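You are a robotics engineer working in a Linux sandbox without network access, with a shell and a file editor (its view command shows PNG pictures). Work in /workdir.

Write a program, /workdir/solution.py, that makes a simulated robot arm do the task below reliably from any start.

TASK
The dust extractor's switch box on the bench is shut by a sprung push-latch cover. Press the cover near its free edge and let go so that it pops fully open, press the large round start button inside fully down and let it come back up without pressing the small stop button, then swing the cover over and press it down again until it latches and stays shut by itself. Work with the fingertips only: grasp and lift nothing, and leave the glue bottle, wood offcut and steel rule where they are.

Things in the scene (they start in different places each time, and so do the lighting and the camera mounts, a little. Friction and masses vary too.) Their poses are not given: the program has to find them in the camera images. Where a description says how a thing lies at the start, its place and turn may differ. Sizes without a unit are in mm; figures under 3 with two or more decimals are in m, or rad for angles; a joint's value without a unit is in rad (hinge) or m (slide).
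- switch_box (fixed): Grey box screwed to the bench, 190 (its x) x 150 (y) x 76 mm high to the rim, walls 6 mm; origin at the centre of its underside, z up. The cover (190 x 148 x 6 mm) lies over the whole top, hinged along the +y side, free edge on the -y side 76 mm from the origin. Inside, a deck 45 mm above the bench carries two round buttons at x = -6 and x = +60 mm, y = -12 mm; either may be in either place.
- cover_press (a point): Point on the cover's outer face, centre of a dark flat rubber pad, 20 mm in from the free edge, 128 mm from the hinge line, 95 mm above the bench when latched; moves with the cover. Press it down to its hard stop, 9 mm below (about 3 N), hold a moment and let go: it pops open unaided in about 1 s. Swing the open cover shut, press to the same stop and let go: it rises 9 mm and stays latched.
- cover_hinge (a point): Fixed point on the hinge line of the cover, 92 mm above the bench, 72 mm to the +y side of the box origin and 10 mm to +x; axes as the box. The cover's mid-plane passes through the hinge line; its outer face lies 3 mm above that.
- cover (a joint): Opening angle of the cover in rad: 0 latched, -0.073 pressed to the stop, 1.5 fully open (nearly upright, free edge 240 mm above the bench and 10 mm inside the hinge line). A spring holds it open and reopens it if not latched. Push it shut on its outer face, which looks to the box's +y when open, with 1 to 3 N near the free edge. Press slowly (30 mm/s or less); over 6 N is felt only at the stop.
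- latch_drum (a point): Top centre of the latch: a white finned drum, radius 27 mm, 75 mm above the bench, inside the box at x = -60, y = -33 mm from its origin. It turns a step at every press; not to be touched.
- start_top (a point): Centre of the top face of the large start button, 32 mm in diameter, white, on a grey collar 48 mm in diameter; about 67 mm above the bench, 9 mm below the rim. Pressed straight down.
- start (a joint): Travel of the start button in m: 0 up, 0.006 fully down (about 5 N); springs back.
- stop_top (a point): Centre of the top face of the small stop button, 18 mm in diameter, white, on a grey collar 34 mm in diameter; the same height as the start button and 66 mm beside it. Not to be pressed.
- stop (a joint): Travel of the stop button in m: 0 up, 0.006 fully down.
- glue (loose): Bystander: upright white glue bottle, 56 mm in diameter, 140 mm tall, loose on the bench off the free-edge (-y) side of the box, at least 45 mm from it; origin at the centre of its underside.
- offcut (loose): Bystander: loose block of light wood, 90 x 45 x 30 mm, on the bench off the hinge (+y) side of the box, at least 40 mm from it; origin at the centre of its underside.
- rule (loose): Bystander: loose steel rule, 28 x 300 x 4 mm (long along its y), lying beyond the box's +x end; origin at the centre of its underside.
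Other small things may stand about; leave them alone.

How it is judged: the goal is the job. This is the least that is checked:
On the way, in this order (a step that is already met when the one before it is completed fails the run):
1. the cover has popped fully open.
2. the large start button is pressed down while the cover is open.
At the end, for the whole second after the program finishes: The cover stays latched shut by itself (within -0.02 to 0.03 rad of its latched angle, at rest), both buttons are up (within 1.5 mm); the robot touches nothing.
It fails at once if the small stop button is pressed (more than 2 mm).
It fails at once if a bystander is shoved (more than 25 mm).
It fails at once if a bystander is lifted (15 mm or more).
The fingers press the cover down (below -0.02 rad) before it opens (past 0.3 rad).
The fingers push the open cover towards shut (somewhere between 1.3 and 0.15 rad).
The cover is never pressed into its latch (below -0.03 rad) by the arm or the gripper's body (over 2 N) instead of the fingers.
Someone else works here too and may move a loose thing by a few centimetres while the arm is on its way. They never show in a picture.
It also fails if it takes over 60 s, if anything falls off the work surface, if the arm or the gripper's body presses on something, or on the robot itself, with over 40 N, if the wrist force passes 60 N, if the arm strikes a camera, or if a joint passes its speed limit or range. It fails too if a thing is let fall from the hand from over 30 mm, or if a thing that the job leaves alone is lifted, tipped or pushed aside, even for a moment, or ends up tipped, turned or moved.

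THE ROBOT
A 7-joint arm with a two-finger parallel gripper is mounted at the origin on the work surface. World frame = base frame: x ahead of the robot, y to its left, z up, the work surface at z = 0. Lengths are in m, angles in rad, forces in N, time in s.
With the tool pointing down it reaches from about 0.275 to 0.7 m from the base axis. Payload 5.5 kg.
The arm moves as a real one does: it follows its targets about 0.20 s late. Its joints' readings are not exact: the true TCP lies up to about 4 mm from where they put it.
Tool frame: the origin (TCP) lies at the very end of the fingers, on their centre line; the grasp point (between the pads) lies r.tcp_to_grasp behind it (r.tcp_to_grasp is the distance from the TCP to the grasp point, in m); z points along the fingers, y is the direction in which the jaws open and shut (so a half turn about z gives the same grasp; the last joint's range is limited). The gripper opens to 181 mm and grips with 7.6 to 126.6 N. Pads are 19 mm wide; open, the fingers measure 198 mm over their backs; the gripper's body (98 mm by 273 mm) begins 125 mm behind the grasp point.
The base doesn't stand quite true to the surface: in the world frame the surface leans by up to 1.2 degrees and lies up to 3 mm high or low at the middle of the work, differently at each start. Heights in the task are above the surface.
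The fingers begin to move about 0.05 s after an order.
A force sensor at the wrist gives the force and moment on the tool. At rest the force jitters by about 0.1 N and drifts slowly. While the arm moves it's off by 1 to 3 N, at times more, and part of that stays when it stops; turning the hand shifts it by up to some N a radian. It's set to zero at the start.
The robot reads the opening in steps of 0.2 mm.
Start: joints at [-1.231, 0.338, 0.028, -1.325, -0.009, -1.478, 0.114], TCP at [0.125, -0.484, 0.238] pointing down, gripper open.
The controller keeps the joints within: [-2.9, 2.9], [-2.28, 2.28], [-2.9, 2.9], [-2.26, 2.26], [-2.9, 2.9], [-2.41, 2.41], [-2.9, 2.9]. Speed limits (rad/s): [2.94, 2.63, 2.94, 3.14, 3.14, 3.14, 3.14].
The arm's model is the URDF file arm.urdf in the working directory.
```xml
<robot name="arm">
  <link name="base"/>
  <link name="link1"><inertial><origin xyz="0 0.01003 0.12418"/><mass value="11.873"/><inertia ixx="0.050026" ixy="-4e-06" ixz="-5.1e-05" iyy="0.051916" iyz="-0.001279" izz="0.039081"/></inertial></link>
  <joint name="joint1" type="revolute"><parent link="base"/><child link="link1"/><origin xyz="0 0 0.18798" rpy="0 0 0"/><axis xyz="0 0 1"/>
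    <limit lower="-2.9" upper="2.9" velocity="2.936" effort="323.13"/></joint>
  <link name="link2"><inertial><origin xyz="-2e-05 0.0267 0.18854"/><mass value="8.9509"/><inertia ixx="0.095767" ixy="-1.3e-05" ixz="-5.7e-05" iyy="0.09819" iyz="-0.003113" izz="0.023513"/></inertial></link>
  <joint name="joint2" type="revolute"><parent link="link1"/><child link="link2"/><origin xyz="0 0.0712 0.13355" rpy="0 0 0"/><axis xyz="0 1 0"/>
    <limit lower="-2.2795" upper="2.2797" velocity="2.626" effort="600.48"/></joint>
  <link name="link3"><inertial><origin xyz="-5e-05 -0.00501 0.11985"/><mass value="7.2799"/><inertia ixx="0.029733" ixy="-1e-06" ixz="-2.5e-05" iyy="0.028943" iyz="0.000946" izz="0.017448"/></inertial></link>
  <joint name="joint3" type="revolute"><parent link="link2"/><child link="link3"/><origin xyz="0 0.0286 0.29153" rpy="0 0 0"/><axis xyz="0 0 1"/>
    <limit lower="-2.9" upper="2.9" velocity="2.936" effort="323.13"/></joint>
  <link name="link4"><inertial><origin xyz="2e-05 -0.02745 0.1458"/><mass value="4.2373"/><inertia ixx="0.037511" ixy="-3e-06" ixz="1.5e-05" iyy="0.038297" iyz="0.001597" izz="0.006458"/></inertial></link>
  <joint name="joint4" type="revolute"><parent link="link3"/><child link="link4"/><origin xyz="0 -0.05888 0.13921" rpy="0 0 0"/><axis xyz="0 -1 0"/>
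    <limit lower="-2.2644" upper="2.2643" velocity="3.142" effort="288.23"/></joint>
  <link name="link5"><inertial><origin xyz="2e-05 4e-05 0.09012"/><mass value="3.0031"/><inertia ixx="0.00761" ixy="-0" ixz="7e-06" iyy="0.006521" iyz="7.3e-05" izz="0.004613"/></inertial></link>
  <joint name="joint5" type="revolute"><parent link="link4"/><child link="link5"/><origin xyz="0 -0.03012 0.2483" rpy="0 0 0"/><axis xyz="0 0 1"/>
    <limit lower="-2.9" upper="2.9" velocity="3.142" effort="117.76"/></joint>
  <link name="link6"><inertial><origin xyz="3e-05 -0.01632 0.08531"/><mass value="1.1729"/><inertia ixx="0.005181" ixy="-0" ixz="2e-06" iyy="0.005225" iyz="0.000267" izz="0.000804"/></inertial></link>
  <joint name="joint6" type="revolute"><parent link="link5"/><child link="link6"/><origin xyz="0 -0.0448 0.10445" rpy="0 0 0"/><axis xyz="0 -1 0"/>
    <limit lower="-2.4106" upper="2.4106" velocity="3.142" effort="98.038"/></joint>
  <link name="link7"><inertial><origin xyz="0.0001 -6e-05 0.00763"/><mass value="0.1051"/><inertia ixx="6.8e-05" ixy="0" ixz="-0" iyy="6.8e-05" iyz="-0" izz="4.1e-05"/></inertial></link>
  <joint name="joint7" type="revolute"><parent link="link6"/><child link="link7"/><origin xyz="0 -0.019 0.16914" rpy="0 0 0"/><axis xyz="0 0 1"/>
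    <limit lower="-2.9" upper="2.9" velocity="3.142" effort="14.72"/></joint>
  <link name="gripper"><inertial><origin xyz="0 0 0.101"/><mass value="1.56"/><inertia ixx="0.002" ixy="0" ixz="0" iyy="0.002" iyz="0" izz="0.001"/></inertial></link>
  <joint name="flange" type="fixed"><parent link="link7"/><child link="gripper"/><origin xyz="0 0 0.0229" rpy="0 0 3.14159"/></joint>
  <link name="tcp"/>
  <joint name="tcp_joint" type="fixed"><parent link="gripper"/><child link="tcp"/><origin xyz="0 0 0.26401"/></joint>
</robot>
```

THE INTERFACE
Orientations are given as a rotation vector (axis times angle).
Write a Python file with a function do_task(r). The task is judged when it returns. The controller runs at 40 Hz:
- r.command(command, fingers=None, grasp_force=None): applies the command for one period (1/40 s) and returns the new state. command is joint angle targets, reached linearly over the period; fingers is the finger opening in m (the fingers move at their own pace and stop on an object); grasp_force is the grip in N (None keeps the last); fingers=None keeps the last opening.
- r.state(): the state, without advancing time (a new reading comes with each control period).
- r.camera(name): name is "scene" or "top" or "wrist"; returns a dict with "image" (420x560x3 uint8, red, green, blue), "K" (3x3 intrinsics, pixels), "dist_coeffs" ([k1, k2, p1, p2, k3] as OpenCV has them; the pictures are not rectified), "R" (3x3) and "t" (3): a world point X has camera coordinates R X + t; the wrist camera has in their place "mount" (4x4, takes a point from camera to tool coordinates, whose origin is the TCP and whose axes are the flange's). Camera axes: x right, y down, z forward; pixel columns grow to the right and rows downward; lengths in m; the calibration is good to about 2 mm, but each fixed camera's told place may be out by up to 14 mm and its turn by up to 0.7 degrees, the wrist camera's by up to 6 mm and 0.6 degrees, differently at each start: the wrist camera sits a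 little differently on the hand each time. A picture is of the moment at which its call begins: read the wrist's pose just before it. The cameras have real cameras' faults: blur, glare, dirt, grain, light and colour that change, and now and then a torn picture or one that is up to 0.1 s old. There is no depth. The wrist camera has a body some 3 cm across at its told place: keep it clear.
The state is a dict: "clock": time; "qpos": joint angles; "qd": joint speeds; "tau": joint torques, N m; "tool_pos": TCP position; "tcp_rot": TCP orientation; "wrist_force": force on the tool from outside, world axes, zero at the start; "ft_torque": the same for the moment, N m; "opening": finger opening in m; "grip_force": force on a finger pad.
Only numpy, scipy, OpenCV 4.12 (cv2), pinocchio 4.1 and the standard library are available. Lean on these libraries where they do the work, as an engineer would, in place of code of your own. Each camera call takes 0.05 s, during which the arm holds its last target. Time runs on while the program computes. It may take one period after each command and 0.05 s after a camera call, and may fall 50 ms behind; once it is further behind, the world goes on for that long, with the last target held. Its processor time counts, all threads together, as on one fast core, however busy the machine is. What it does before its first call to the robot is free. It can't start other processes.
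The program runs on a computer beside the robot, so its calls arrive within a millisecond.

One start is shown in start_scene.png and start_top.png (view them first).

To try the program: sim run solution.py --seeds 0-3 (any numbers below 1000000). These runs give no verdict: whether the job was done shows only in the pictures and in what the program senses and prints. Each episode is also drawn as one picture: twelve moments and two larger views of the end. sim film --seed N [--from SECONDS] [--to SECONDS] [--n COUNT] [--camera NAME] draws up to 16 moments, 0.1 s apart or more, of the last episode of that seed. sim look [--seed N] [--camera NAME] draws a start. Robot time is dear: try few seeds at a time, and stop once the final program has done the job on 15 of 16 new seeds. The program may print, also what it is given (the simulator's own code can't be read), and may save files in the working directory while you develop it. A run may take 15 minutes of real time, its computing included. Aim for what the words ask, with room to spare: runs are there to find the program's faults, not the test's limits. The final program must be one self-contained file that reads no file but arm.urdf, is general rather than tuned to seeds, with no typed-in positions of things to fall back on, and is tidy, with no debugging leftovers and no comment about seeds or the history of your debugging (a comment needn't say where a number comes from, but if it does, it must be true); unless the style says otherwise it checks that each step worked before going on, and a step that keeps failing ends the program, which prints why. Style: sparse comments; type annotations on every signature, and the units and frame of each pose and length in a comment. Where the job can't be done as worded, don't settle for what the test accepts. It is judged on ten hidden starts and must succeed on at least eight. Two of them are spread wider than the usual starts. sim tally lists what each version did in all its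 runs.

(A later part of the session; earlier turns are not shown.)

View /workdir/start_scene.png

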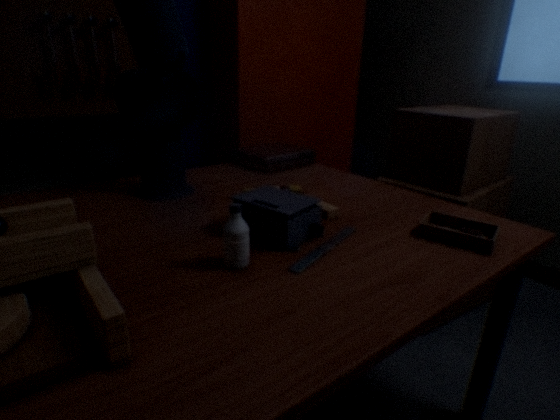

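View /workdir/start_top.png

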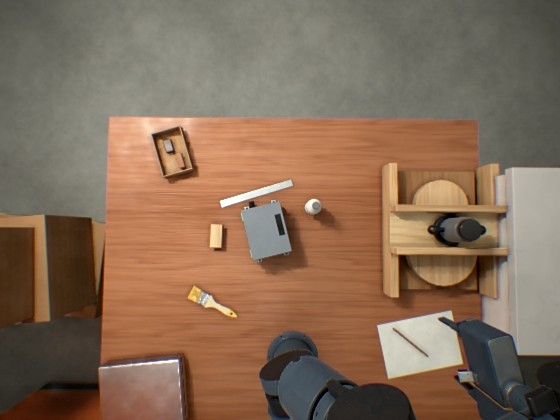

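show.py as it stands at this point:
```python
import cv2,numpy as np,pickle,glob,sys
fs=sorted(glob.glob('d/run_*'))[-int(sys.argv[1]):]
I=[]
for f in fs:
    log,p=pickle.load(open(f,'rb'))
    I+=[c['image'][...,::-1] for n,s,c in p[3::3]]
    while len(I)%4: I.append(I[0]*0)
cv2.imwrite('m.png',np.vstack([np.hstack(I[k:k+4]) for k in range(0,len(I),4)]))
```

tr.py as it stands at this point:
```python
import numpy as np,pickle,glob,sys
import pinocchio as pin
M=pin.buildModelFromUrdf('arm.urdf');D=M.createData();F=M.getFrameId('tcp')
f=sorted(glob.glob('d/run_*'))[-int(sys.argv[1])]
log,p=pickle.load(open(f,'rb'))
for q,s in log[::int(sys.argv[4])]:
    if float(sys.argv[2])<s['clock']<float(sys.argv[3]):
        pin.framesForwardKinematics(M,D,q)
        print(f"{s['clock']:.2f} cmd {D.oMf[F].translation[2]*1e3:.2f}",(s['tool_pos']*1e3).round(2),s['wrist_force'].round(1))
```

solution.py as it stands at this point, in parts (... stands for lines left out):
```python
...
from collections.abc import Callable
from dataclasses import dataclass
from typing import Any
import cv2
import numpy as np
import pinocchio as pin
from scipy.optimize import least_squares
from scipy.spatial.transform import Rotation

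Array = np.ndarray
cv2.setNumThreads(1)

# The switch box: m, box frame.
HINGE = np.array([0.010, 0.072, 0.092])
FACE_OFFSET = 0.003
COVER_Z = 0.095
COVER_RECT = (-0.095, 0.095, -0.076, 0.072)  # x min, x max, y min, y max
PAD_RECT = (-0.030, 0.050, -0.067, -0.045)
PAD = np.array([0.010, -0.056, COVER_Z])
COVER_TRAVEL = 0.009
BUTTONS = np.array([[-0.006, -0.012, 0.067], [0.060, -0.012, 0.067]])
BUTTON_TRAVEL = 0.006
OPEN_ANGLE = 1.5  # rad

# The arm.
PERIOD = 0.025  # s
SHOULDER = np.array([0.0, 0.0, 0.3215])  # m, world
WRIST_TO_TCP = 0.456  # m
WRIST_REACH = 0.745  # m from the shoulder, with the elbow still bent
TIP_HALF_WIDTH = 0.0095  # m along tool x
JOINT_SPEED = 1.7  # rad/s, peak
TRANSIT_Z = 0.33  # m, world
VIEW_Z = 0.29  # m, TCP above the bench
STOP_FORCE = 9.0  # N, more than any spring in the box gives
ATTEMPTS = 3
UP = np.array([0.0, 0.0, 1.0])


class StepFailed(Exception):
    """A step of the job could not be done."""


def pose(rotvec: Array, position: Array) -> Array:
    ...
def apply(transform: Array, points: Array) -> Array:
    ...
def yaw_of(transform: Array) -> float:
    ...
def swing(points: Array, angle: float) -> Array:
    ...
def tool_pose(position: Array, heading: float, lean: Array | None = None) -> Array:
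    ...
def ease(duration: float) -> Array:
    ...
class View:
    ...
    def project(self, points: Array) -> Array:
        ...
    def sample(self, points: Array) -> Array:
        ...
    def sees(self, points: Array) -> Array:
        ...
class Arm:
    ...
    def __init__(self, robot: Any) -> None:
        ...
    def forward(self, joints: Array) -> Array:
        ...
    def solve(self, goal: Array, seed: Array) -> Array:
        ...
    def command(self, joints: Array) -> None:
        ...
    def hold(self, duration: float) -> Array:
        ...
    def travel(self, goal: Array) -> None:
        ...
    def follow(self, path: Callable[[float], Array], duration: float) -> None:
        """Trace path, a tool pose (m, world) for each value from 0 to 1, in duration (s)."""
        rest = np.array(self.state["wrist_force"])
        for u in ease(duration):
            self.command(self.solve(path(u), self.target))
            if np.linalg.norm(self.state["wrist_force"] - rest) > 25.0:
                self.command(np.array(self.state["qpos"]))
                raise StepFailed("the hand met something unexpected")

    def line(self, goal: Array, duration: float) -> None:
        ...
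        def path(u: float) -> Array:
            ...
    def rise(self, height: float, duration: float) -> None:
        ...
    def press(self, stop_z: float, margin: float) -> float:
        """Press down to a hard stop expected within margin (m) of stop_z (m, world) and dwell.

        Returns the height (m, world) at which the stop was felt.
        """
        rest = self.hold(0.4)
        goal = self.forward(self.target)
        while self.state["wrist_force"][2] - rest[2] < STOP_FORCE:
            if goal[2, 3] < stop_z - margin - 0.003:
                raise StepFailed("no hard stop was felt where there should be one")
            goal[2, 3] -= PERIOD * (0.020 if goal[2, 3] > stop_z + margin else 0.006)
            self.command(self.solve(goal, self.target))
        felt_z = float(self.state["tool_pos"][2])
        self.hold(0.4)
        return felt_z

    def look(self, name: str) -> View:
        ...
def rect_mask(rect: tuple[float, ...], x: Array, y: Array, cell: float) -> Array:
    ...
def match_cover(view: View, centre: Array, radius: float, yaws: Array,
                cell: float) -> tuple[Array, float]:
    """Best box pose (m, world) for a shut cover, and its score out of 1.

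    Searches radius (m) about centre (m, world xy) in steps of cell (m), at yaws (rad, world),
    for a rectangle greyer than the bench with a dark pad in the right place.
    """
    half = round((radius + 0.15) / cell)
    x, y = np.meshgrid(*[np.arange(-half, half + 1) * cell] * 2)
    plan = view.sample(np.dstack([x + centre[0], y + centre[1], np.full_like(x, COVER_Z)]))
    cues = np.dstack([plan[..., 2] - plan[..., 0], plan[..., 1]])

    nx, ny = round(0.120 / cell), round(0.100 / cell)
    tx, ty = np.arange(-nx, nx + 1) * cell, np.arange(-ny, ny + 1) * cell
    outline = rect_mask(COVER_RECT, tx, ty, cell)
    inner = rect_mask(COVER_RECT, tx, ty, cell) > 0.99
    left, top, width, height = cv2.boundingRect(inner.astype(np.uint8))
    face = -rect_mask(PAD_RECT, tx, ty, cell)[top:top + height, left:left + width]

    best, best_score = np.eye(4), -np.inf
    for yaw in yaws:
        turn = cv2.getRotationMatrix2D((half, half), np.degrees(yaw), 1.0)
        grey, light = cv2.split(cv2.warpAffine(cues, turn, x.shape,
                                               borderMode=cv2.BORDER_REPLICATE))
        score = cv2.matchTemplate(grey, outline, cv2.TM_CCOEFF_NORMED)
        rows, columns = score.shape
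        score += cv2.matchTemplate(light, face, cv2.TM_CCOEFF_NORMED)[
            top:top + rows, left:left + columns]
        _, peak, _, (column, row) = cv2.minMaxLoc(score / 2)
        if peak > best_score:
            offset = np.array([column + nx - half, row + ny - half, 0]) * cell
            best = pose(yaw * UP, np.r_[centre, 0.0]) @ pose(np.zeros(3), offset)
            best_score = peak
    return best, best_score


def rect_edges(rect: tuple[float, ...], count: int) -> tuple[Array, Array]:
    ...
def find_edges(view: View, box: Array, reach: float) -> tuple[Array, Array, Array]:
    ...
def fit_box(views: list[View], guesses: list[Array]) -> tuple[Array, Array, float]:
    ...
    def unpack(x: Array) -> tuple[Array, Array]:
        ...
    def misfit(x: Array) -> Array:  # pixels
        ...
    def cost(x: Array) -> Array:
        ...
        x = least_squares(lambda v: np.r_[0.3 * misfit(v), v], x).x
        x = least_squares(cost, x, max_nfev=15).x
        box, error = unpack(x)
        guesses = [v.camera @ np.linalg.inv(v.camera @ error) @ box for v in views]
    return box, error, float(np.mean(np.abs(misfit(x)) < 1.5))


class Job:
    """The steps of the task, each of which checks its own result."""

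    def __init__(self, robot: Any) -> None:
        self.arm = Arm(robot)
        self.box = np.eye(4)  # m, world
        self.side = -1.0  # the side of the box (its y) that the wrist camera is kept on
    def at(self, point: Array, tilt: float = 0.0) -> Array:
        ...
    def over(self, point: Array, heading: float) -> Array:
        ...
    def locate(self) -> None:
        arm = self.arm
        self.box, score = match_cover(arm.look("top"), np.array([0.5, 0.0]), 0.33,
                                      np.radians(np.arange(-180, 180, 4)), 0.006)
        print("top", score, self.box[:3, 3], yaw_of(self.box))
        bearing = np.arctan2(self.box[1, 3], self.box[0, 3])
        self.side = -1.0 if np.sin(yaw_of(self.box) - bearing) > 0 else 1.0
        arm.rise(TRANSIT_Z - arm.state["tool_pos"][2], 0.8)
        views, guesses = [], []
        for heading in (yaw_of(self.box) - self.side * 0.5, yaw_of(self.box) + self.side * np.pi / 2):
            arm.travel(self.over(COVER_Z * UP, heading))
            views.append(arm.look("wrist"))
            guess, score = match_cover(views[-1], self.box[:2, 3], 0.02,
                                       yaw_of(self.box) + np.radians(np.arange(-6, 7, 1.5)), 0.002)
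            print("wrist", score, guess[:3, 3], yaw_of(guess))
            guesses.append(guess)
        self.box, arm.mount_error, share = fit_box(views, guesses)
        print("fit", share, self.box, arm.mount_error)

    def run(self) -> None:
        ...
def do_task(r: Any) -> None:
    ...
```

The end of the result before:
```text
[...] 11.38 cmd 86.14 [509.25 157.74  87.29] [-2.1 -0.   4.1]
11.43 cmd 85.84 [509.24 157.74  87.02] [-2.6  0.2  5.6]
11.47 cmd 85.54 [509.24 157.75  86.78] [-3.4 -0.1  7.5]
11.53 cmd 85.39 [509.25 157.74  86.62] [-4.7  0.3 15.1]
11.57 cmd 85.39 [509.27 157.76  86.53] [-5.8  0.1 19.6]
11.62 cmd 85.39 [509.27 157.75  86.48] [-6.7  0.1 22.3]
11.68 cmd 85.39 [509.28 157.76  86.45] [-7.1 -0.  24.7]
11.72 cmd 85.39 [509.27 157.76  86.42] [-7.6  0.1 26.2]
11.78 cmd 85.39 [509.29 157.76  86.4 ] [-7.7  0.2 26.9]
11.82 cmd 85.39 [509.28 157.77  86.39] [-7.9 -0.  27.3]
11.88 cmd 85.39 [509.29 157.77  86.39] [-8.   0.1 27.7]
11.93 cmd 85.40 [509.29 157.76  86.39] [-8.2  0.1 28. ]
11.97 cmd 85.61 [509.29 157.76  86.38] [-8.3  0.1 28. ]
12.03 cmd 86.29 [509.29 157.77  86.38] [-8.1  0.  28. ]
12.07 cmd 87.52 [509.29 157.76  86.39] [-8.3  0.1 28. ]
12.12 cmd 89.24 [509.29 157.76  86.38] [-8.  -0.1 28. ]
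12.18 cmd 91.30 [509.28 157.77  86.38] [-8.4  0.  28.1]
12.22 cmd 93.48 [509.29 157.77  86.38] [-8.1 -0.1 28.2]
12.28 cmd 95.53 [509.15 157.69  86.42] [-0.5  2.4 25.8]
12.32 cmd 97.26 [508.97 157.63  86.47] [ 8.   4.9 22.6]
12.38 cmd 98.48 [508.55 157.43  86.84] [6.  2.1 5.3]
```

```bash
cd /workdir; python3 - <<'E'
s=open('solution.py').read()
s=s.replace('''        rest = np.array(self.state["wrist_force"])
''','').replace('''self.state["wrist_force"] - rest) > 25.0''','''self.state["wrist_force"]) > 30.0''')
s=s.replace('''else 0.006)''','''else 0.005)''')
s=s.replace('''        self.hold(0.4)
        return felt_z''','''        goal[2, 3] = felt_z - 0.0003  # the target runs ahead of the arm: take that lead back
        self.command(self.solve(goal, self.target))
        self.hold(0.5)
        return felt_z''')
s=s.replace("self.box[:2, 3], 0.02,","self.box[:2, 3], 0.04,")
open('solution.py','w').write(s)
E
cat solution.py tail.py > dev.py; sim run dev.py --seeds 1 ;sim run dev.py --seeds 11; python3 show.py 2;python3 tr.py 2 11.5 15 2
```

View /workdir/m.png

```text
seed 1: ran (20.43 s, 0.16 s of it while the program computed)
  peaks (forces smoothed over 0.04 s; joint_speed as a share of its limit): {'wrist_N': 16.93, 'joint_speed': 0.56}
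  printed:
    top 0.9554166793823242 [0.4529 0.2179 0.    ] 0.6283185307179586
    wrist 0.9267343282699585 [0.4615 0.1968 0.    ] 0.6544984694978736
    wrist 0.9446266889572144 [0.4707 0.2013 0.    ] 0.6544984694978736
    fit 0.9675925925925926 [[ 0.8004 -0.5994  0.0005  0.4677]
     [ 0.5994  0.8004 -0.      0.1965]
     [-0.0003  0.0003  1.      0.0003]
     [ 0.      0.      0.      1.    ]] [[ 1.     -0.0011  0.0054  0.0031]
     [ 0.0011  1.     -0.0028 -0.0016]
     [-0.0054  0.0028  1.     -0.0002]
     [ 0.      0.      0.      1.    ]]
    stop 0.086739949641334 0.08628230794417566
    d/run_17992175987.pkl
seed 1 drawn, picture: /workdir/pics/film_4_1.png
1 run
seed 11: ran (19.72 s, 0.07 s of it while the program computed)
  peaks (forces smoothed over 0.04 s; joint_speed as a share of its limit): {'wrist_N': 16.13, 'joint_speed': 0.56}
  printed:
    top 0.8440458178520203 [ 0.584  -0.0808  0.    ] -0.5585053606381853
    wrist 0.954552948474884 [ 0.5917 -0.0835  0.    ] -0.5846852994181003
    wrist 0.9313722848892212 [ 0.5962 -0.0913  0.    ] -0.5846852994181003
    fit 0.9464285714285714 [[ 0.8273  0.5618 -0.0002  0.5972]
     [-0.5618  0.8273 -0.0009 -0.0864]
     [-0.0003  0.0009  1.     -0.0026]
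     [ 0.      0.      0.      1.    ]] [[ 1.      0.0008 -0.0035 -0.0021]
     [-0.0008  1.     -0.004  -0.0019]
     [ 0.0035  0.004   1.     -0.0019]
     [ 0.      0.      0.      1.    ]]
    stop 0.08474371004987441 0.08330111798203381
    d/run_17992176224.pkl
seed 11 drawn, picture: /workdir/pics/film_5_11.png
1 run
11.53 cmd 86.78 [509.24 157.77  87.73] [-2.2 -0.3  3. ]
11.58 cmd 86.53 [509.25 157.76  87.48] [-2.   0.1  3. ]
11.63 cmd 86.28 [509.25 157.78  87.25] [-2.6  0.2  4.3]
11.68 cmd 86.03 [509.23 157.78  87.02] [-2.9  0.   5.5]
11.73 cmd 85.78 [509.24 157.78  86.83] [-3.3  0.3  7.4]
11.78 cmd 86.44 [509.23 157.79  86.67] [-4.1  0.5 12.1]
11.83 cmd 86.44 [509.25 157.8   86.6 ] [-5.   0.7 16.1]
11.88 cmd 86.44 [509.25 157.79  86.59] [-5.1  0.7 16. ]
11.93 cmd 86.44 [509.25 157.79  86.59] [-5.   0.6 16.1]
11.98 cmd 86.44 [509.25 157.79  86.59] [-4.9  0.6 15.9]
12.03 cmd 86.44 [509.25 157.79  86.6 ] [-4.9  0.5 16.2]
12.08 cmd 86.44 [509.25 157.79  86.59] [-5.   0.4 16. ]
12.13 cmd 86.44 [509.24 157.79  86.59] [-5.2  0.5 16. ]
12.18 cmd 86.44 [509.25 157.79  86.6 ] [-5.1  0.6 16. ]
12.23 cmd 86.44 [509.26 157.79  86.6 ] [-5.2  0.6 16.1]
12.28 cmd 86.44 [509.25 157.8   86.6 ] [-4.9  0.6 16.1]
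12.33 cmd 86.51 [509.25 157.79  86.6 ] [-5.   0.5 16.1]
12.38 cmd 86.94 [509.25 157.79  86.6 ] [-5.   0.5 16. ]
12.43 cmd 87.89 [509.25 157.79  86.6 ] [-5.1  0.4 16.1]
12.48 cmd 89.38 [509.24 157.8   86.59] [-5.1  0.5 16.2]
12.53 cmd 91.29 [509.25 157.8   86.6 ] [-5.1  0.6 15.9]
12.58 cmd 93.44 [509.24 157.79  86.59] [-5.   0.7 15.9]
12.63 cmd 95.59 [509.16 157.75  86.61] [-1.4  1.8 15.5]
12.68 cmd 97.50 [508.92 157.65  86.65] [ 7.3  4.5 13.3]
12.73 cmd 98.99 [508.3  157.35  86.84] [6.  1.9 5.9]
12.78 cmd 99.94 [506.47 156.54  87.48] [1.4 0.5 2. ]
12.83 cmd 100.37 [505.53 156.09  88.72] [1.8 0.6 1.4]
12.88 cmd 100.44 [505.64 156.1   90.81] [ 0.1 -0.5  1.9]
12.93 cmd 100.71 [506.09 156.25  93.19] [-0.9 -0.2  2.5]
12.98 cmd 102.37 [507.13 156.66  95.37] [ 0.3 -0.5  1.1]
13.03 cmd 106.31 [507.93 156.98  97.17] [-0.4  0.1  1.4]
13.08 cmd 112.89 [508.25 156.94  98.84] [-0.9  1.8  0.8]
13.13 cmd 122.09 [508.54 156.48 101.02] [-0.4  2.4  1.3]
13.18 cmd 133.54 [509.07 155.48 104.47] [-0.7  2.5  0.4]
13.23 cmd 146.63 [510.09 153.87 109.79] [ 0.5  1.7 -0.2]
13.28 cmd 160.58 [511.81 151.72 117.15] [ 0.1  2.4 -0.7]
13.33 cmd 174.53 [514.11 148.97 126.51] [ 0.6  1.4 -0.9]
13.38 cmd 187.62 [516.87 145.78 137.57] [-0.5  1.8 -1.5]
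13.43 cmd 199.07 [520.06 142.29 149.89] [-0.7  0.1 -0.8]
13.48 cmd 208.27 [523.47 138.66 162.78] [-1.  -0.9  0.1]
13.53 cmd 214.86 [526.83 135.07 175.47] [-0.2  0.4  0.1]
13.58 cmd 218.80 [529.89 131.73 187.18] [-0.9 -0.4  0.9]
13.63 cmd 220.46 [532.48 128.77 197.27] [ 0.9 -0.6  0.9]
13.68 cmd 220.73 [534.48 126.36 205.3 ] [ 1.4 -0.9  1. ]
13.73 cmd 220.81 [535.82 124.52 211.2 ] [0.7 0.  1.2]
13.78 cmd 221.33 [536.44 123.23 215.12] [ 0.5 -0.4  1.2]
13.83 cmd 222.59 [536.38 122.43 217.45] [ 1.1 -0.3 -0. ]
13.88 cmd 224.78 [535.9  122.13 218.83] [0.5 0.1 0.2]
13.93 cmd 227.97 [535.28 121.91 219.82] [ 0.1  0.6 -0.1]
13.98 cmd 232.15 [534.54 121.95 220.89] [ 0.5 -0.1 -0.1]
14.03 cmd 237.19 [533.41 123.33 222.62] [ 0.8 -0.9 -0.8]
14.08 cmd 242.96 [531.77 126.35 225.3 ] [ 1.4 -0.9 -0.6]
14.13 cmd 249.22 [529.61 130.97 229.02] [ 0.8 -0.8 -0.7]
14.18 cmd 255.74 [526.91 137.   233.71] [ 2.7 -1.5  1.1]
14.23 cmd 262.26 [523.59 144.49 239.14] [-0.1 -0.8  1.4]
14.28 cmd 268.52 [519.96 152.55 245.16] [-0.  -0.2  0.7]
14.33 cmd 274.28 [516.13 160.86 251.49] [-0.3 -0.   0.5]
14.38 cmd 279.33 [512.19 169.15 257.84] [-0.   0.1  1.3]
14.43 cmd 283.50 [508.27 177.21 264.04] [ 0.   1.2 -0. ]
14.48 cmd 286.70 [504.51 184.85 269.87] [-0.7  1.6 -0.5]
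14.53 cmd 288.89 [501.04 191.86 275.13] [-0.6  1.5 -0.1]
14.58 cmd 290.15 [497.99 197.96 279.61] [-0.7  1.8  0.2]
14.63 cmd 290.67 [495.46 202.91 283.17] [0.1 1.3 0.5]
14.68 cmd 290.75 [493.46 206.61 285.79] [0.  0.9 0.6]
14.73 cmd 290.75 [492.   209.12 287.62] [-0.5  1.   0.5]
14.78 cmd 290.75 [491.01 210.61 288.8 ] [0.3 0.3 0.3]
14.83 cmd 290.75 [490.38 211.35 289.5 ] [0.2 0.5 0.2]
14.88 cmd 290.75 [490.   211.64 289.91] [0.4 0.4 0.3]
14.93 cmd 290.75 [489.8  211.74 290.17] [0.  0.4 0.1]
14.98 cmd 290.75 [489.71 211.79 290.35] [0.3 0.4 0.1]
```

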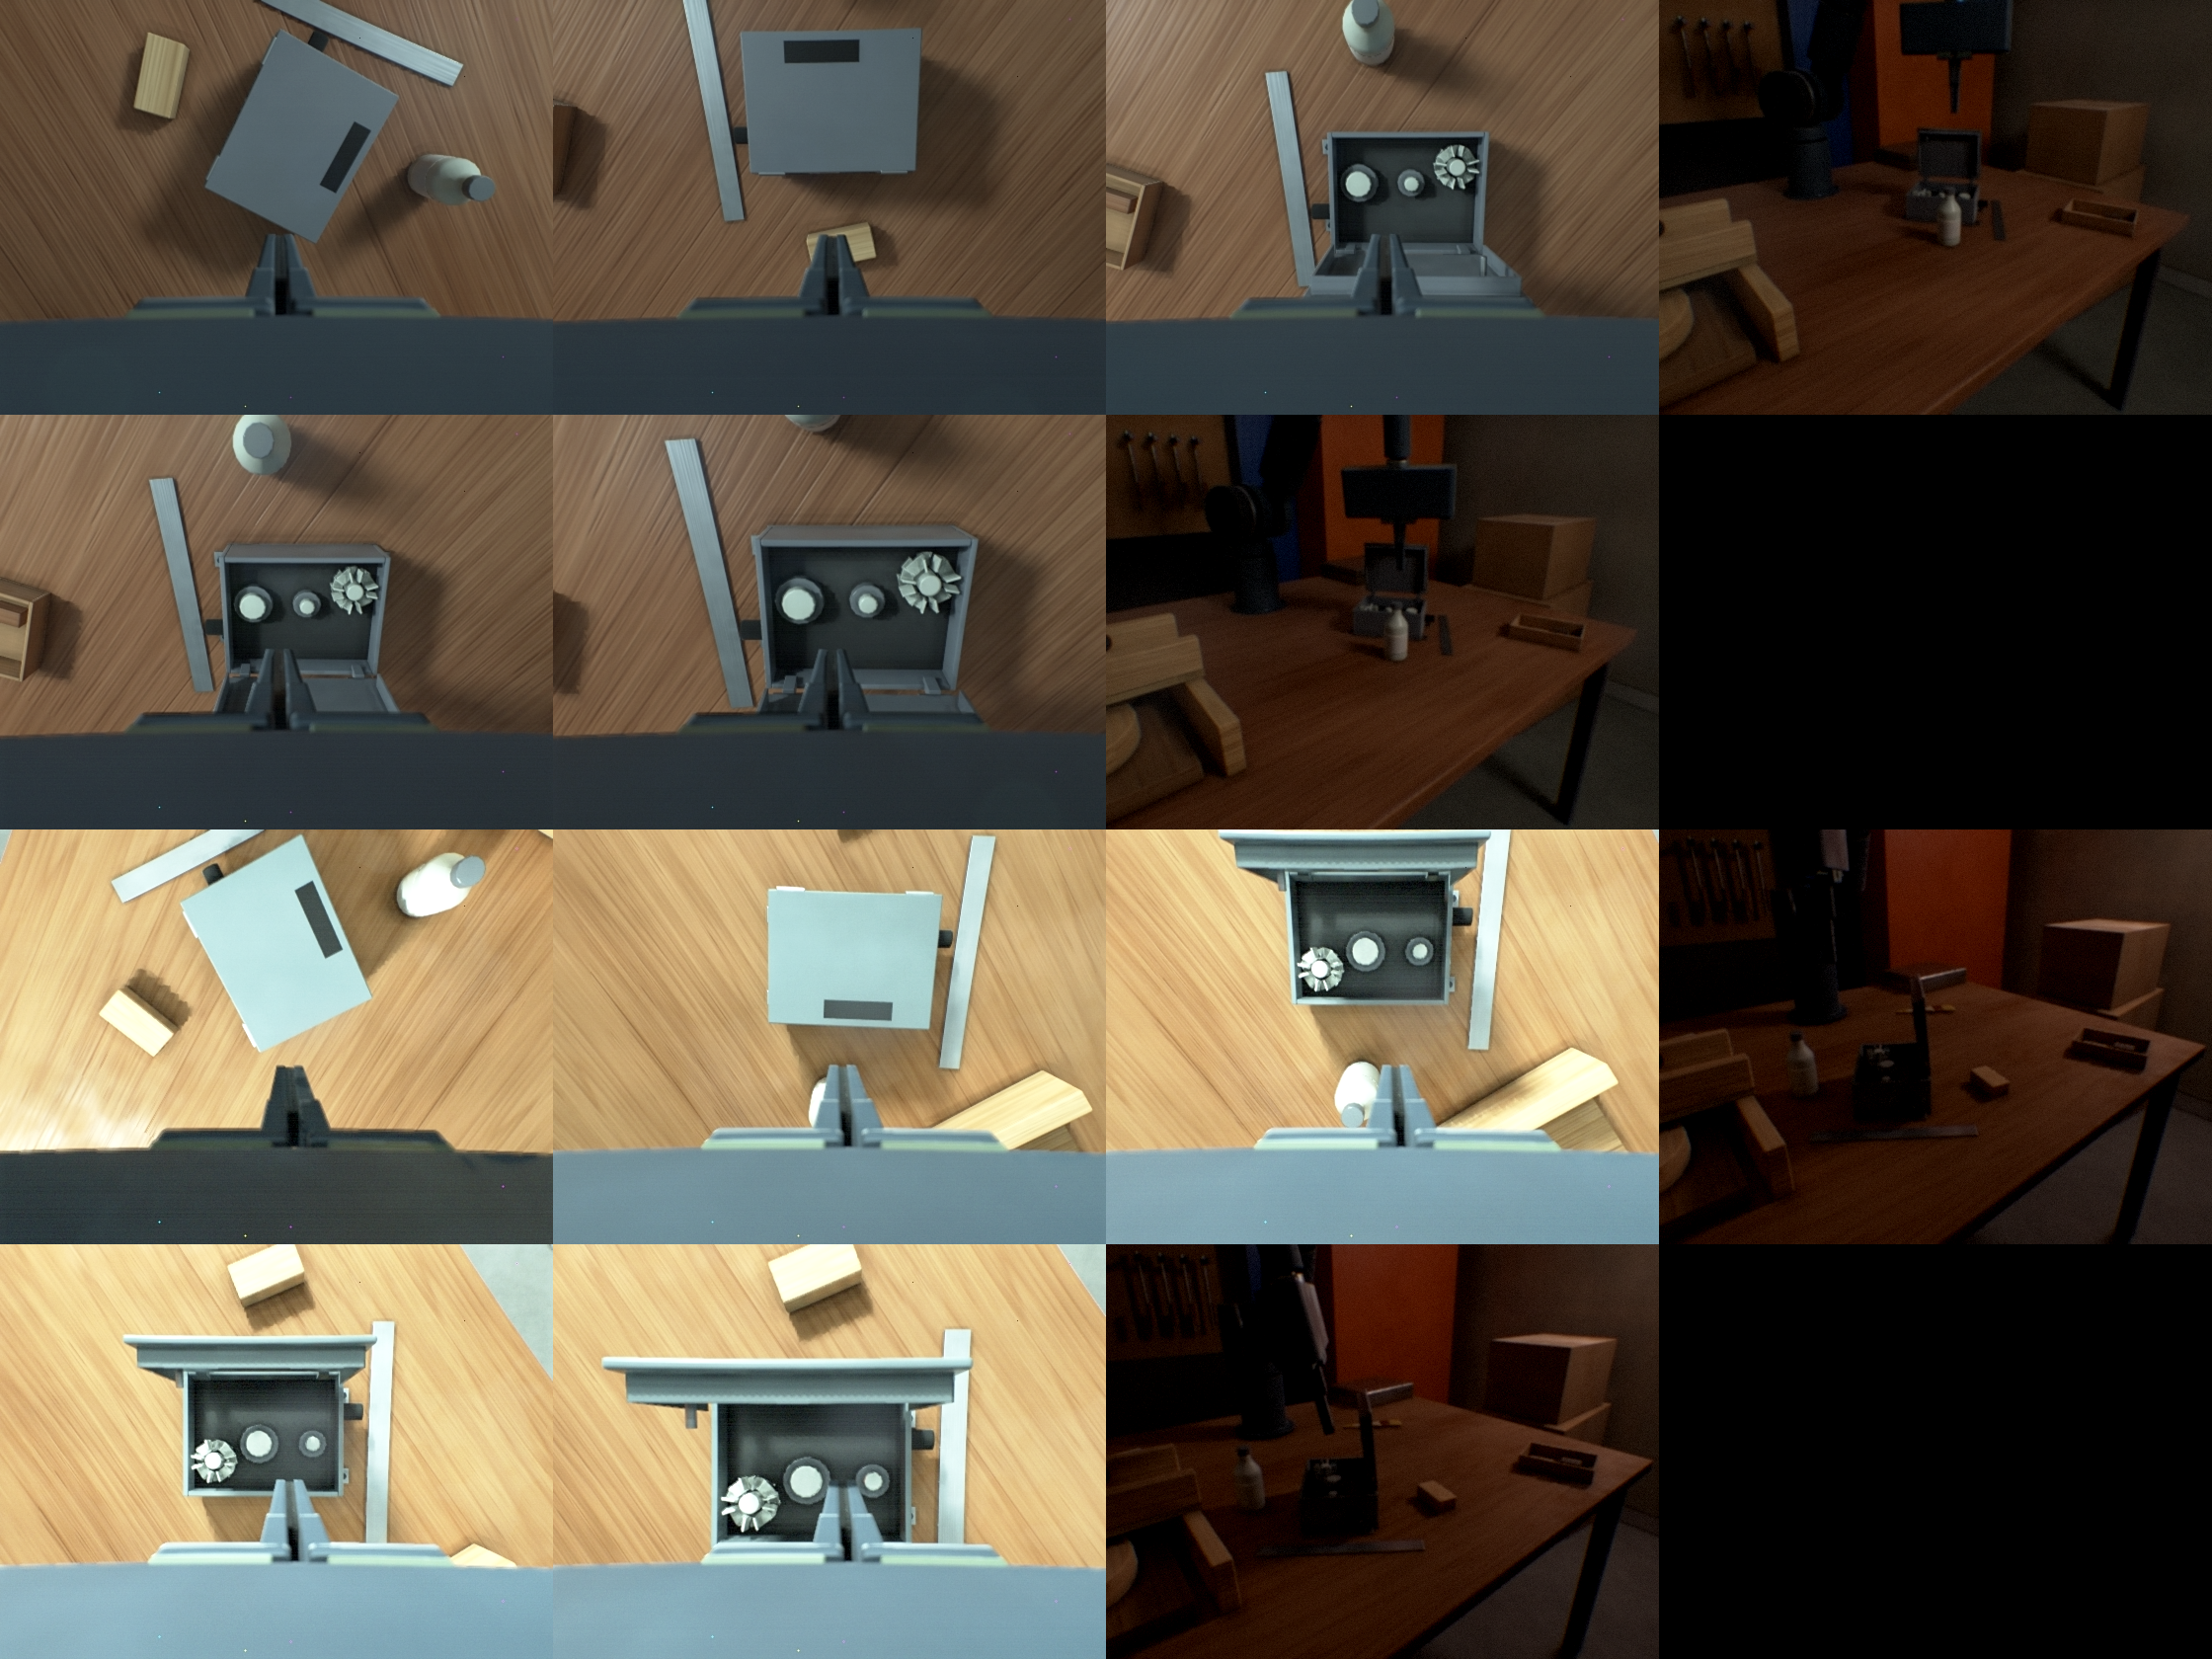

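```bash
cd /workdir; python3 - <<'E'
s=open('solution.py').read()
i=s.index('class Job:')
s=s[:i]+'''def find_start_button(view: View, box: Array) -> Array | None:
    """Top centre of the large button (m, box frame), or None if the buttons are not seen."""
    cell = 0.001  # m
    x, y = np.meshgrid(*[np.arange(-32, 33) * cell] * 2)
    radius = np.hypot(x, y)[6:-6, 6:-6]
    templates = [(1.5 * (radius < top) + (radius < collar)).astype(np.float32)
                 for top, collar in (START_RADII, STOP_RADII)]
    scores = np.empty((2, 2))  # by place, then by kind
    for place, button in enumerate(BUTTONS):
        patch = view.sample(apply(box, button + np.dstack([x, y, np.zeros_like(x)]))).mean(axis=2)
        scores[place] = [cv2.matchTemplate(patch, t, cv2.TM_CCOEFF_NORMED).max() for t in templates]
    print("buttons", scores.ravel())  # DEV
    kinds = scores.argmax(axis=1)
    if kinds[0] == kinds[1] or scores.max(axis=1).min() < 0.7:
        return None
    return BUTTONS[kinds.argmin()]


def raised_angle(view: View, box: Array) -> float:
    """Angle (rad) of a raised cover, from where the corners of its free edge meet the bench."""
    x = np.r_[np.linspace(-0.090, -0.070, 10), np.linspace(0.070, 0.090, 10)]  # m, box frame
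    edge = np.column_stack([x, np.full_like(x, COVER_RECT[2]), np.full_like(x, COVER_Z)])
    angles = np.arange(0.9, 1.68, 0.01)
    colours = view.sample(apply(box, np.array([swing(edge, angle) for angle in angles])))
    grey = (colours[..., 2] - colours[..., 0]).mean(axis=1)
    drop = np.convolve(grey, [-1, -1, -1, 0, 1, 1, 1], mode="valid")
    print("angle", angles[3 + np.argmax(drop)], np.sort(drop)[::-1][:12:2] / 3)  # DEV
    return float(angles[3 + np.argmax(drop)])


class Job:
    """The steps of the task, each of which checks its own result."""

    def __init__(self, robot: Any) -> None:
        self.arm = Arm(robot)
        self.box = np.eye(4)  # m, world
        self.side = 1.0  # the sign of box y on which the wrist camera is kept

    def heading(self) -> float:
        """Heading of tool x (rad, world) that lays the gripper's long side along the hinge."""
        return yaw_of(self.box) + self.side * np.pi / 2

    def at(self, point: Array, tilt: float = 0.0) -> Array:
        """Tool pose (m, world) at point (m, box frame), tilted (rad) away from the hinge."""
        return tool_pose(apply(self.box, point), self.heading(), tilt * self.box[:3, 0])

    def over(self, point: Array, heading: float) -> Array:
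        """Tool pose (m, world), tool x at heading (rad), that looks at point (m, box frame)."""
        target = apply(self.box, point)
        aim = np.array([CAMERA_OFFSET, 0.0, VIEW_Z - point[2]])  # m, tool frame
        tool = tool_pose(np.r_[target[:2], VIEW_Z], heading)
        for _ in range(3):
            tool = tool_pose(tool[:3, 3] + (target - apply(tool, aim)) * [1, 1, 0], heading)
        return tool

    def set_box(self, box: Array) -> None:
        """Adopt a box pose (m, world) and the camera side that needs the least wrist turn."""
        self.box = box
        self.side = -1.0 if np.sin(yaw_of(box) - np.arctan2(box[1, 3], box[0, 3])) > 0 else 1.0

    def match_nearby(self, view: View, box: Array) -> tuple[Array, float]:
        """Closest match (pose: m, world; score) for a shut cover near box (m, world)."""
        yaws = yaw_of(box) + np.radians(np.arange(-4.5, 5.0, 1.5))
        return match_cover(view, box[:2, 3], 0.012, yaws, 0.002)

    def sight(self, name: str, centre: Array, radius: float) -> tuple[View, Array]:
        """A view and the box pose (m, world) found within radius (m) of centre (m, world xy)."""
        for _ in range(ATTEMPTS):
            view = self.arm.look(name)
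            rough, _ = match_cover(view, centre, radius, np.radians(np.arange(0, 360, 4)), 0.006)
            box, score = self.match_nearby(view, rough)
            print(name, score, box[:3, 3], yaw_of(box))  # DEV
            if score > MATCH_SCORE:
                return view, box
        raise StepFailed(f"the {name} camera does not show the shut switch box")

    def locate(self) -> None:
        """Find the box from above, then measure it with the wrist camera at two hand turns."""
        arm = self.arm
        self.set_box(self.sight("top", *WORK_AREA)[1])
        arm.rise(TRANSIT_Z - arm.state["tool_pos"][2], 0.8)
        for _ in range(ATTEMPTS):
            views, guesses = [], []
            for turn in (2.0, 0.0):  # rad
                arm.travel(self.over(COVER_Z * UP, self.heading() - self.side * turn))
                view, guess = self.sight("wrist", self.box[:2, 3], 0.06)
                views.append(view)
                guesses.append(guess)
                self.box = guess
            box, mount_error, share = fit_box(views, guesses)
            print("fit", share, box[:3, 3], yaw_of(box), self.side, mount_error[:3, 3])  # DEV
            if share > 0.6:
                self.box, arm.mount_error = box, mount_error
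                return
        raise StepFailed("the cover's edges do not agree between views")

    def work_latch(self, margin: float) -> None:
        """From above the pad, press the cover to its stop (known to margin, m) and let go."""
        expected = apply(self.box, PAD)[2] - COVER_TRAVEL
        felt = self.arm.press(expected, margin)
        print("latch", felt - expected)  # DEV
        self.arm.rise(COVER_TRAVEL + 0.005, 0.9)
        self.arm.line(self.at(CLEAR_OF_COVER), 0.9)
        if abs(felt - expected) > margin:
            raise StepFailed(f"the cover stopped {1000 * (felt - expected):+.0f} mm from its stop")
        self.box[2, 3] += felt - expected

    def inspect(self) -> View:
        """Look down on the box from where the cover is in view, whether shut or open."""
        self.arm.line(self.over(np.array([0.0, 0.012, COVER_Z]), self.heading()), 1.1)
        return self.arm.look("wrist")

    def is_shut(self, view: View) -> bool:
        found, score = self.match_nearby(view, self.box)
        print("shut", score, found[:2, 3] - self.box[:2, 3])  # DEV
        return score > MATCH_SCORE and np.linalg.norm(found[:2, 3] - self.box[:2, 3]) < 0.008

    def open_cover(self) -> Array:
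        """Pop the cover open; returns the start button's top centre (m, box frame)."""
        for _ in range(ATTEMPTS):
            self.arm.line(self.at(PAD + 0.018 * UP), 1.5)
            self.work_latch(0.010)
            view = self.inspect()
            if not self.is_shut(view):
                break
        else:
            raise StepFailed("the cover does not unlatch")
        for _ in range(ATTEMPTS):
            button = find_start_button(view, self.box)
            if button is not None and raised_angle(view, self.box) > OPEN_ANGLE - 0.1:
                return button
            view = self.arm.look("wrist")
        raise StepFailed("the cover is not seen fully open with both buttons in view")

    def press_start(self, button: Array) -> None:
        """Press the button whose top centre is at button (m, box frame) and feel it return."""
        arm = self.arm
        # The tilt keeps the gripper's body off the open cover; the tip's low edge then presses.
        tip = button + [0.0, 0.006, TIP_HALF_WIDTH * np.sin(BUTTON_TILT)]  # m, box frame
        above = self.at(tip + [0.0, -0.020, 0.205], BUTTON_TILT)
        arm.line(above, 1.0)
        arm.line(self.at(tip + 0.012 * UP, BUTTON_TILT), 1.6)
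        bottom = apply(self.box, tip)[2] - BUTTON_TRAVEL
        for _ in range(ATTEMPTS):
            felt = arm.press(bottom, 0.004)
            arm.rise(BUTTON_TRAVEL - 0.001, 0.7)
            pushing = arm.hold(0.5)[2]
            print("held at", arm.state["tool_pos"][2] - felt)  # DEV
            arm.rise(0.008, 0.7)
            spring = pushing - arm.hold(0.4)[2]
            print("button", felt - bottom, spring)  # DEV
            if abs(felt - bottom) < 0.004 and spring > 0.5:
                arm.line(above, 1.3)
                return
        arm.line(above, 1.3)
        raise StepFailed("the start button was not felt to go fully down and come back up")

    def closing_pose(self, progress: float) -> Array:
        """Tool pose (m, world) on the arc from behind the open cover (0) to above the pad (1)."""
        angle = np.interp(progress, [0, 1], [OPEN_ANGLE + 0.15, 0.17])
        contact = PAD - [0.0, progress * (TIP_HALF_WIDTH + 0.002), 0.0]
        return self.at(swing(contact, angle) + [0.0, TIP_HALF_WIDTH, 0.0])

    def close_cover(self) -> None:
        """Swing the cover over, press it into its latch and see that it stays shut."""
        arm = self.arm
        behind = self.closing_pose(0.0)
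        for _ in range(ATTEMPTS):
            arm.line(tool_pose(np.r_[behind[:2, 3], VIEW_Z], self.heading()), 1.2)
            arm.hold(0.15)
            arm.line(behind, 0.9)
            arm.follow(self.closing_pose, 4.0)
            self.work_latch(0.004)
            if self.is_shut(self.inspect()) or self.is_shut(arm.look("wrist")):
                return
        raise StepFailed("the cover does not stay latched")


def do_task(r: Any) -> None:
    job = Job(r)
    try:
        job.locate()
        job.press_start(job.open_cover())
        job.close_cover()
    except StepFailed as failure:
        print(f"Stopped: {failure}.")
    else:
        print("Done: the start button was pressed and the cover is latched.")
'''
s=s.replace('''FACE_OFFSET = 0.003
''','')
s=s.replace('''BUTTON_TRAVEL = 0.006
OPEN_ANGLE = 1.5  # rad
''','''START_RADII = (0.016, 0.024)  # top, collar
STOP_RADII = (0.009, 0.017)
BUTTON_TRAVEL = 0.006
OPEN_ANGLE = 1.5  # rad
CLEAR_OF_COVER = np.array([0.010, -0.095, 0.250])  # outside the cover's swing, above the bottle
''')
s=s.replace('''JOINT_SPEED =''','''CAMERA_OFFSET = 0.075  # m along tool x, middle of the view that the gripper leaves free
WORK_AREA = (np.array([0.5, 0.0]), 0.33)  # m, world: centre and half width
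BUTTON_TILT = 0.2  # rad
JOINT_SPEED =''')
s=s.replace('''ATTEMPTS = 3
''','''MATCH_SCORE = 0.62
ATTEMPTS = 3
''')
s=s.replace("inner = rect_mask(COVER_RECT, tx, ty, cell) > 0.99","inner = outline > 0.99")
open('solution.py','w').write(s)
E
cat solution.py tail.py > dev.py; sim run dev.py --seeds 1 ;sim run dev.py --seeds 5; python3 show.py 2
```

View /workdir/m.png

```text
seed 1: ran (39.85 s, 0.7 s of it while the program computed)
  peaks (forces smoothed over 0.04 s; joint_speed as a share of its limit): {'wrist_N': 17.63, 'joint_speed': 0.57}
  printed:
    top 0.9358187913894653 [0.4541 0.2164 0.    ] 0.6544984694978736
    wrist 0.9310422539710999 [0.4611 0.1967 0.    ] 0.6544984694978736
    wrist 0.9395582675933838 [0.4704 0.2009 0.    ] 0.6544984694978736
    fit 0.9722222222222222 [0.4676 0.1966 0.0002] 0.6427348660650951 -1.0 [ 0.003  -0.0015 -0.0002]
    latch 0.0006019349321716855
    shut 0.4937323033809662 [-0.0039  0.0021]
    buttons [0.6874 0.8493 0.9121 0.7857]
    angle 1.5000000000000004 [0.3952 0.3269 0.2032 0.1448 0.0806 0.0765]
    held at -6.0093669550807804e-05
    button -0.0012058156764062355 12.47285021755482
    latch 1.7094205975815013e-05
    shut 0.946712851524353 [0. 0.]
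    Done: the start button was pressed and the cover is latched.
    d/run_17992177828.pkl
seed 1 drawn, picture: /workdir/pics/film_6_1.png
1 run
seed 5: ran (39.46 s, 0.76 s of it while the program computed)
  peaks (forces smoothed over 0.04 s; joint_speed as a share of its limit): {'wrist_N': 17.03, 'joint_speed': 0.56}
  printed:
    top 0.8999640941619873 [ 0.6493 -0.0481  0.    ] -0.2094395102393201
    wrist 0.9341950416564941 [ 0.6574 -0.058   0.    ] -0.2094395102393201
    wrist 0.8941779732704163 [ 0.6574 -0.0479  0.    ] -0.235619449019235
    fit 0.9598214285714286 [ 0.6534 -0.0533 -0.0041] -0.22168591084094558 1.0 [-0.0008  0.0033 -0.0016]
    latch 0.0004143838214903939
    shut 0.46162062883377075 [-0.0047  0.0154]
    buttons [0.9369 0.7473 0.728  0.8411]
    angle 1.4900000000000007 [0.4909 0.3414 0.139  0.0266 0.0187 0.0168]
    held at -6.262901732093096e-05
    button -0.0004206795991732043 12.067709665138524
    latch -3.78675337001505e-05
    shut 0.9216957092285156 [0. 0.]
    Done: the start button was pressed and the cover is latched.
    d/run_17992178224.pkl
seed 5 drawn, picture: /workdir/pics/film_7_5.png
1 run
```

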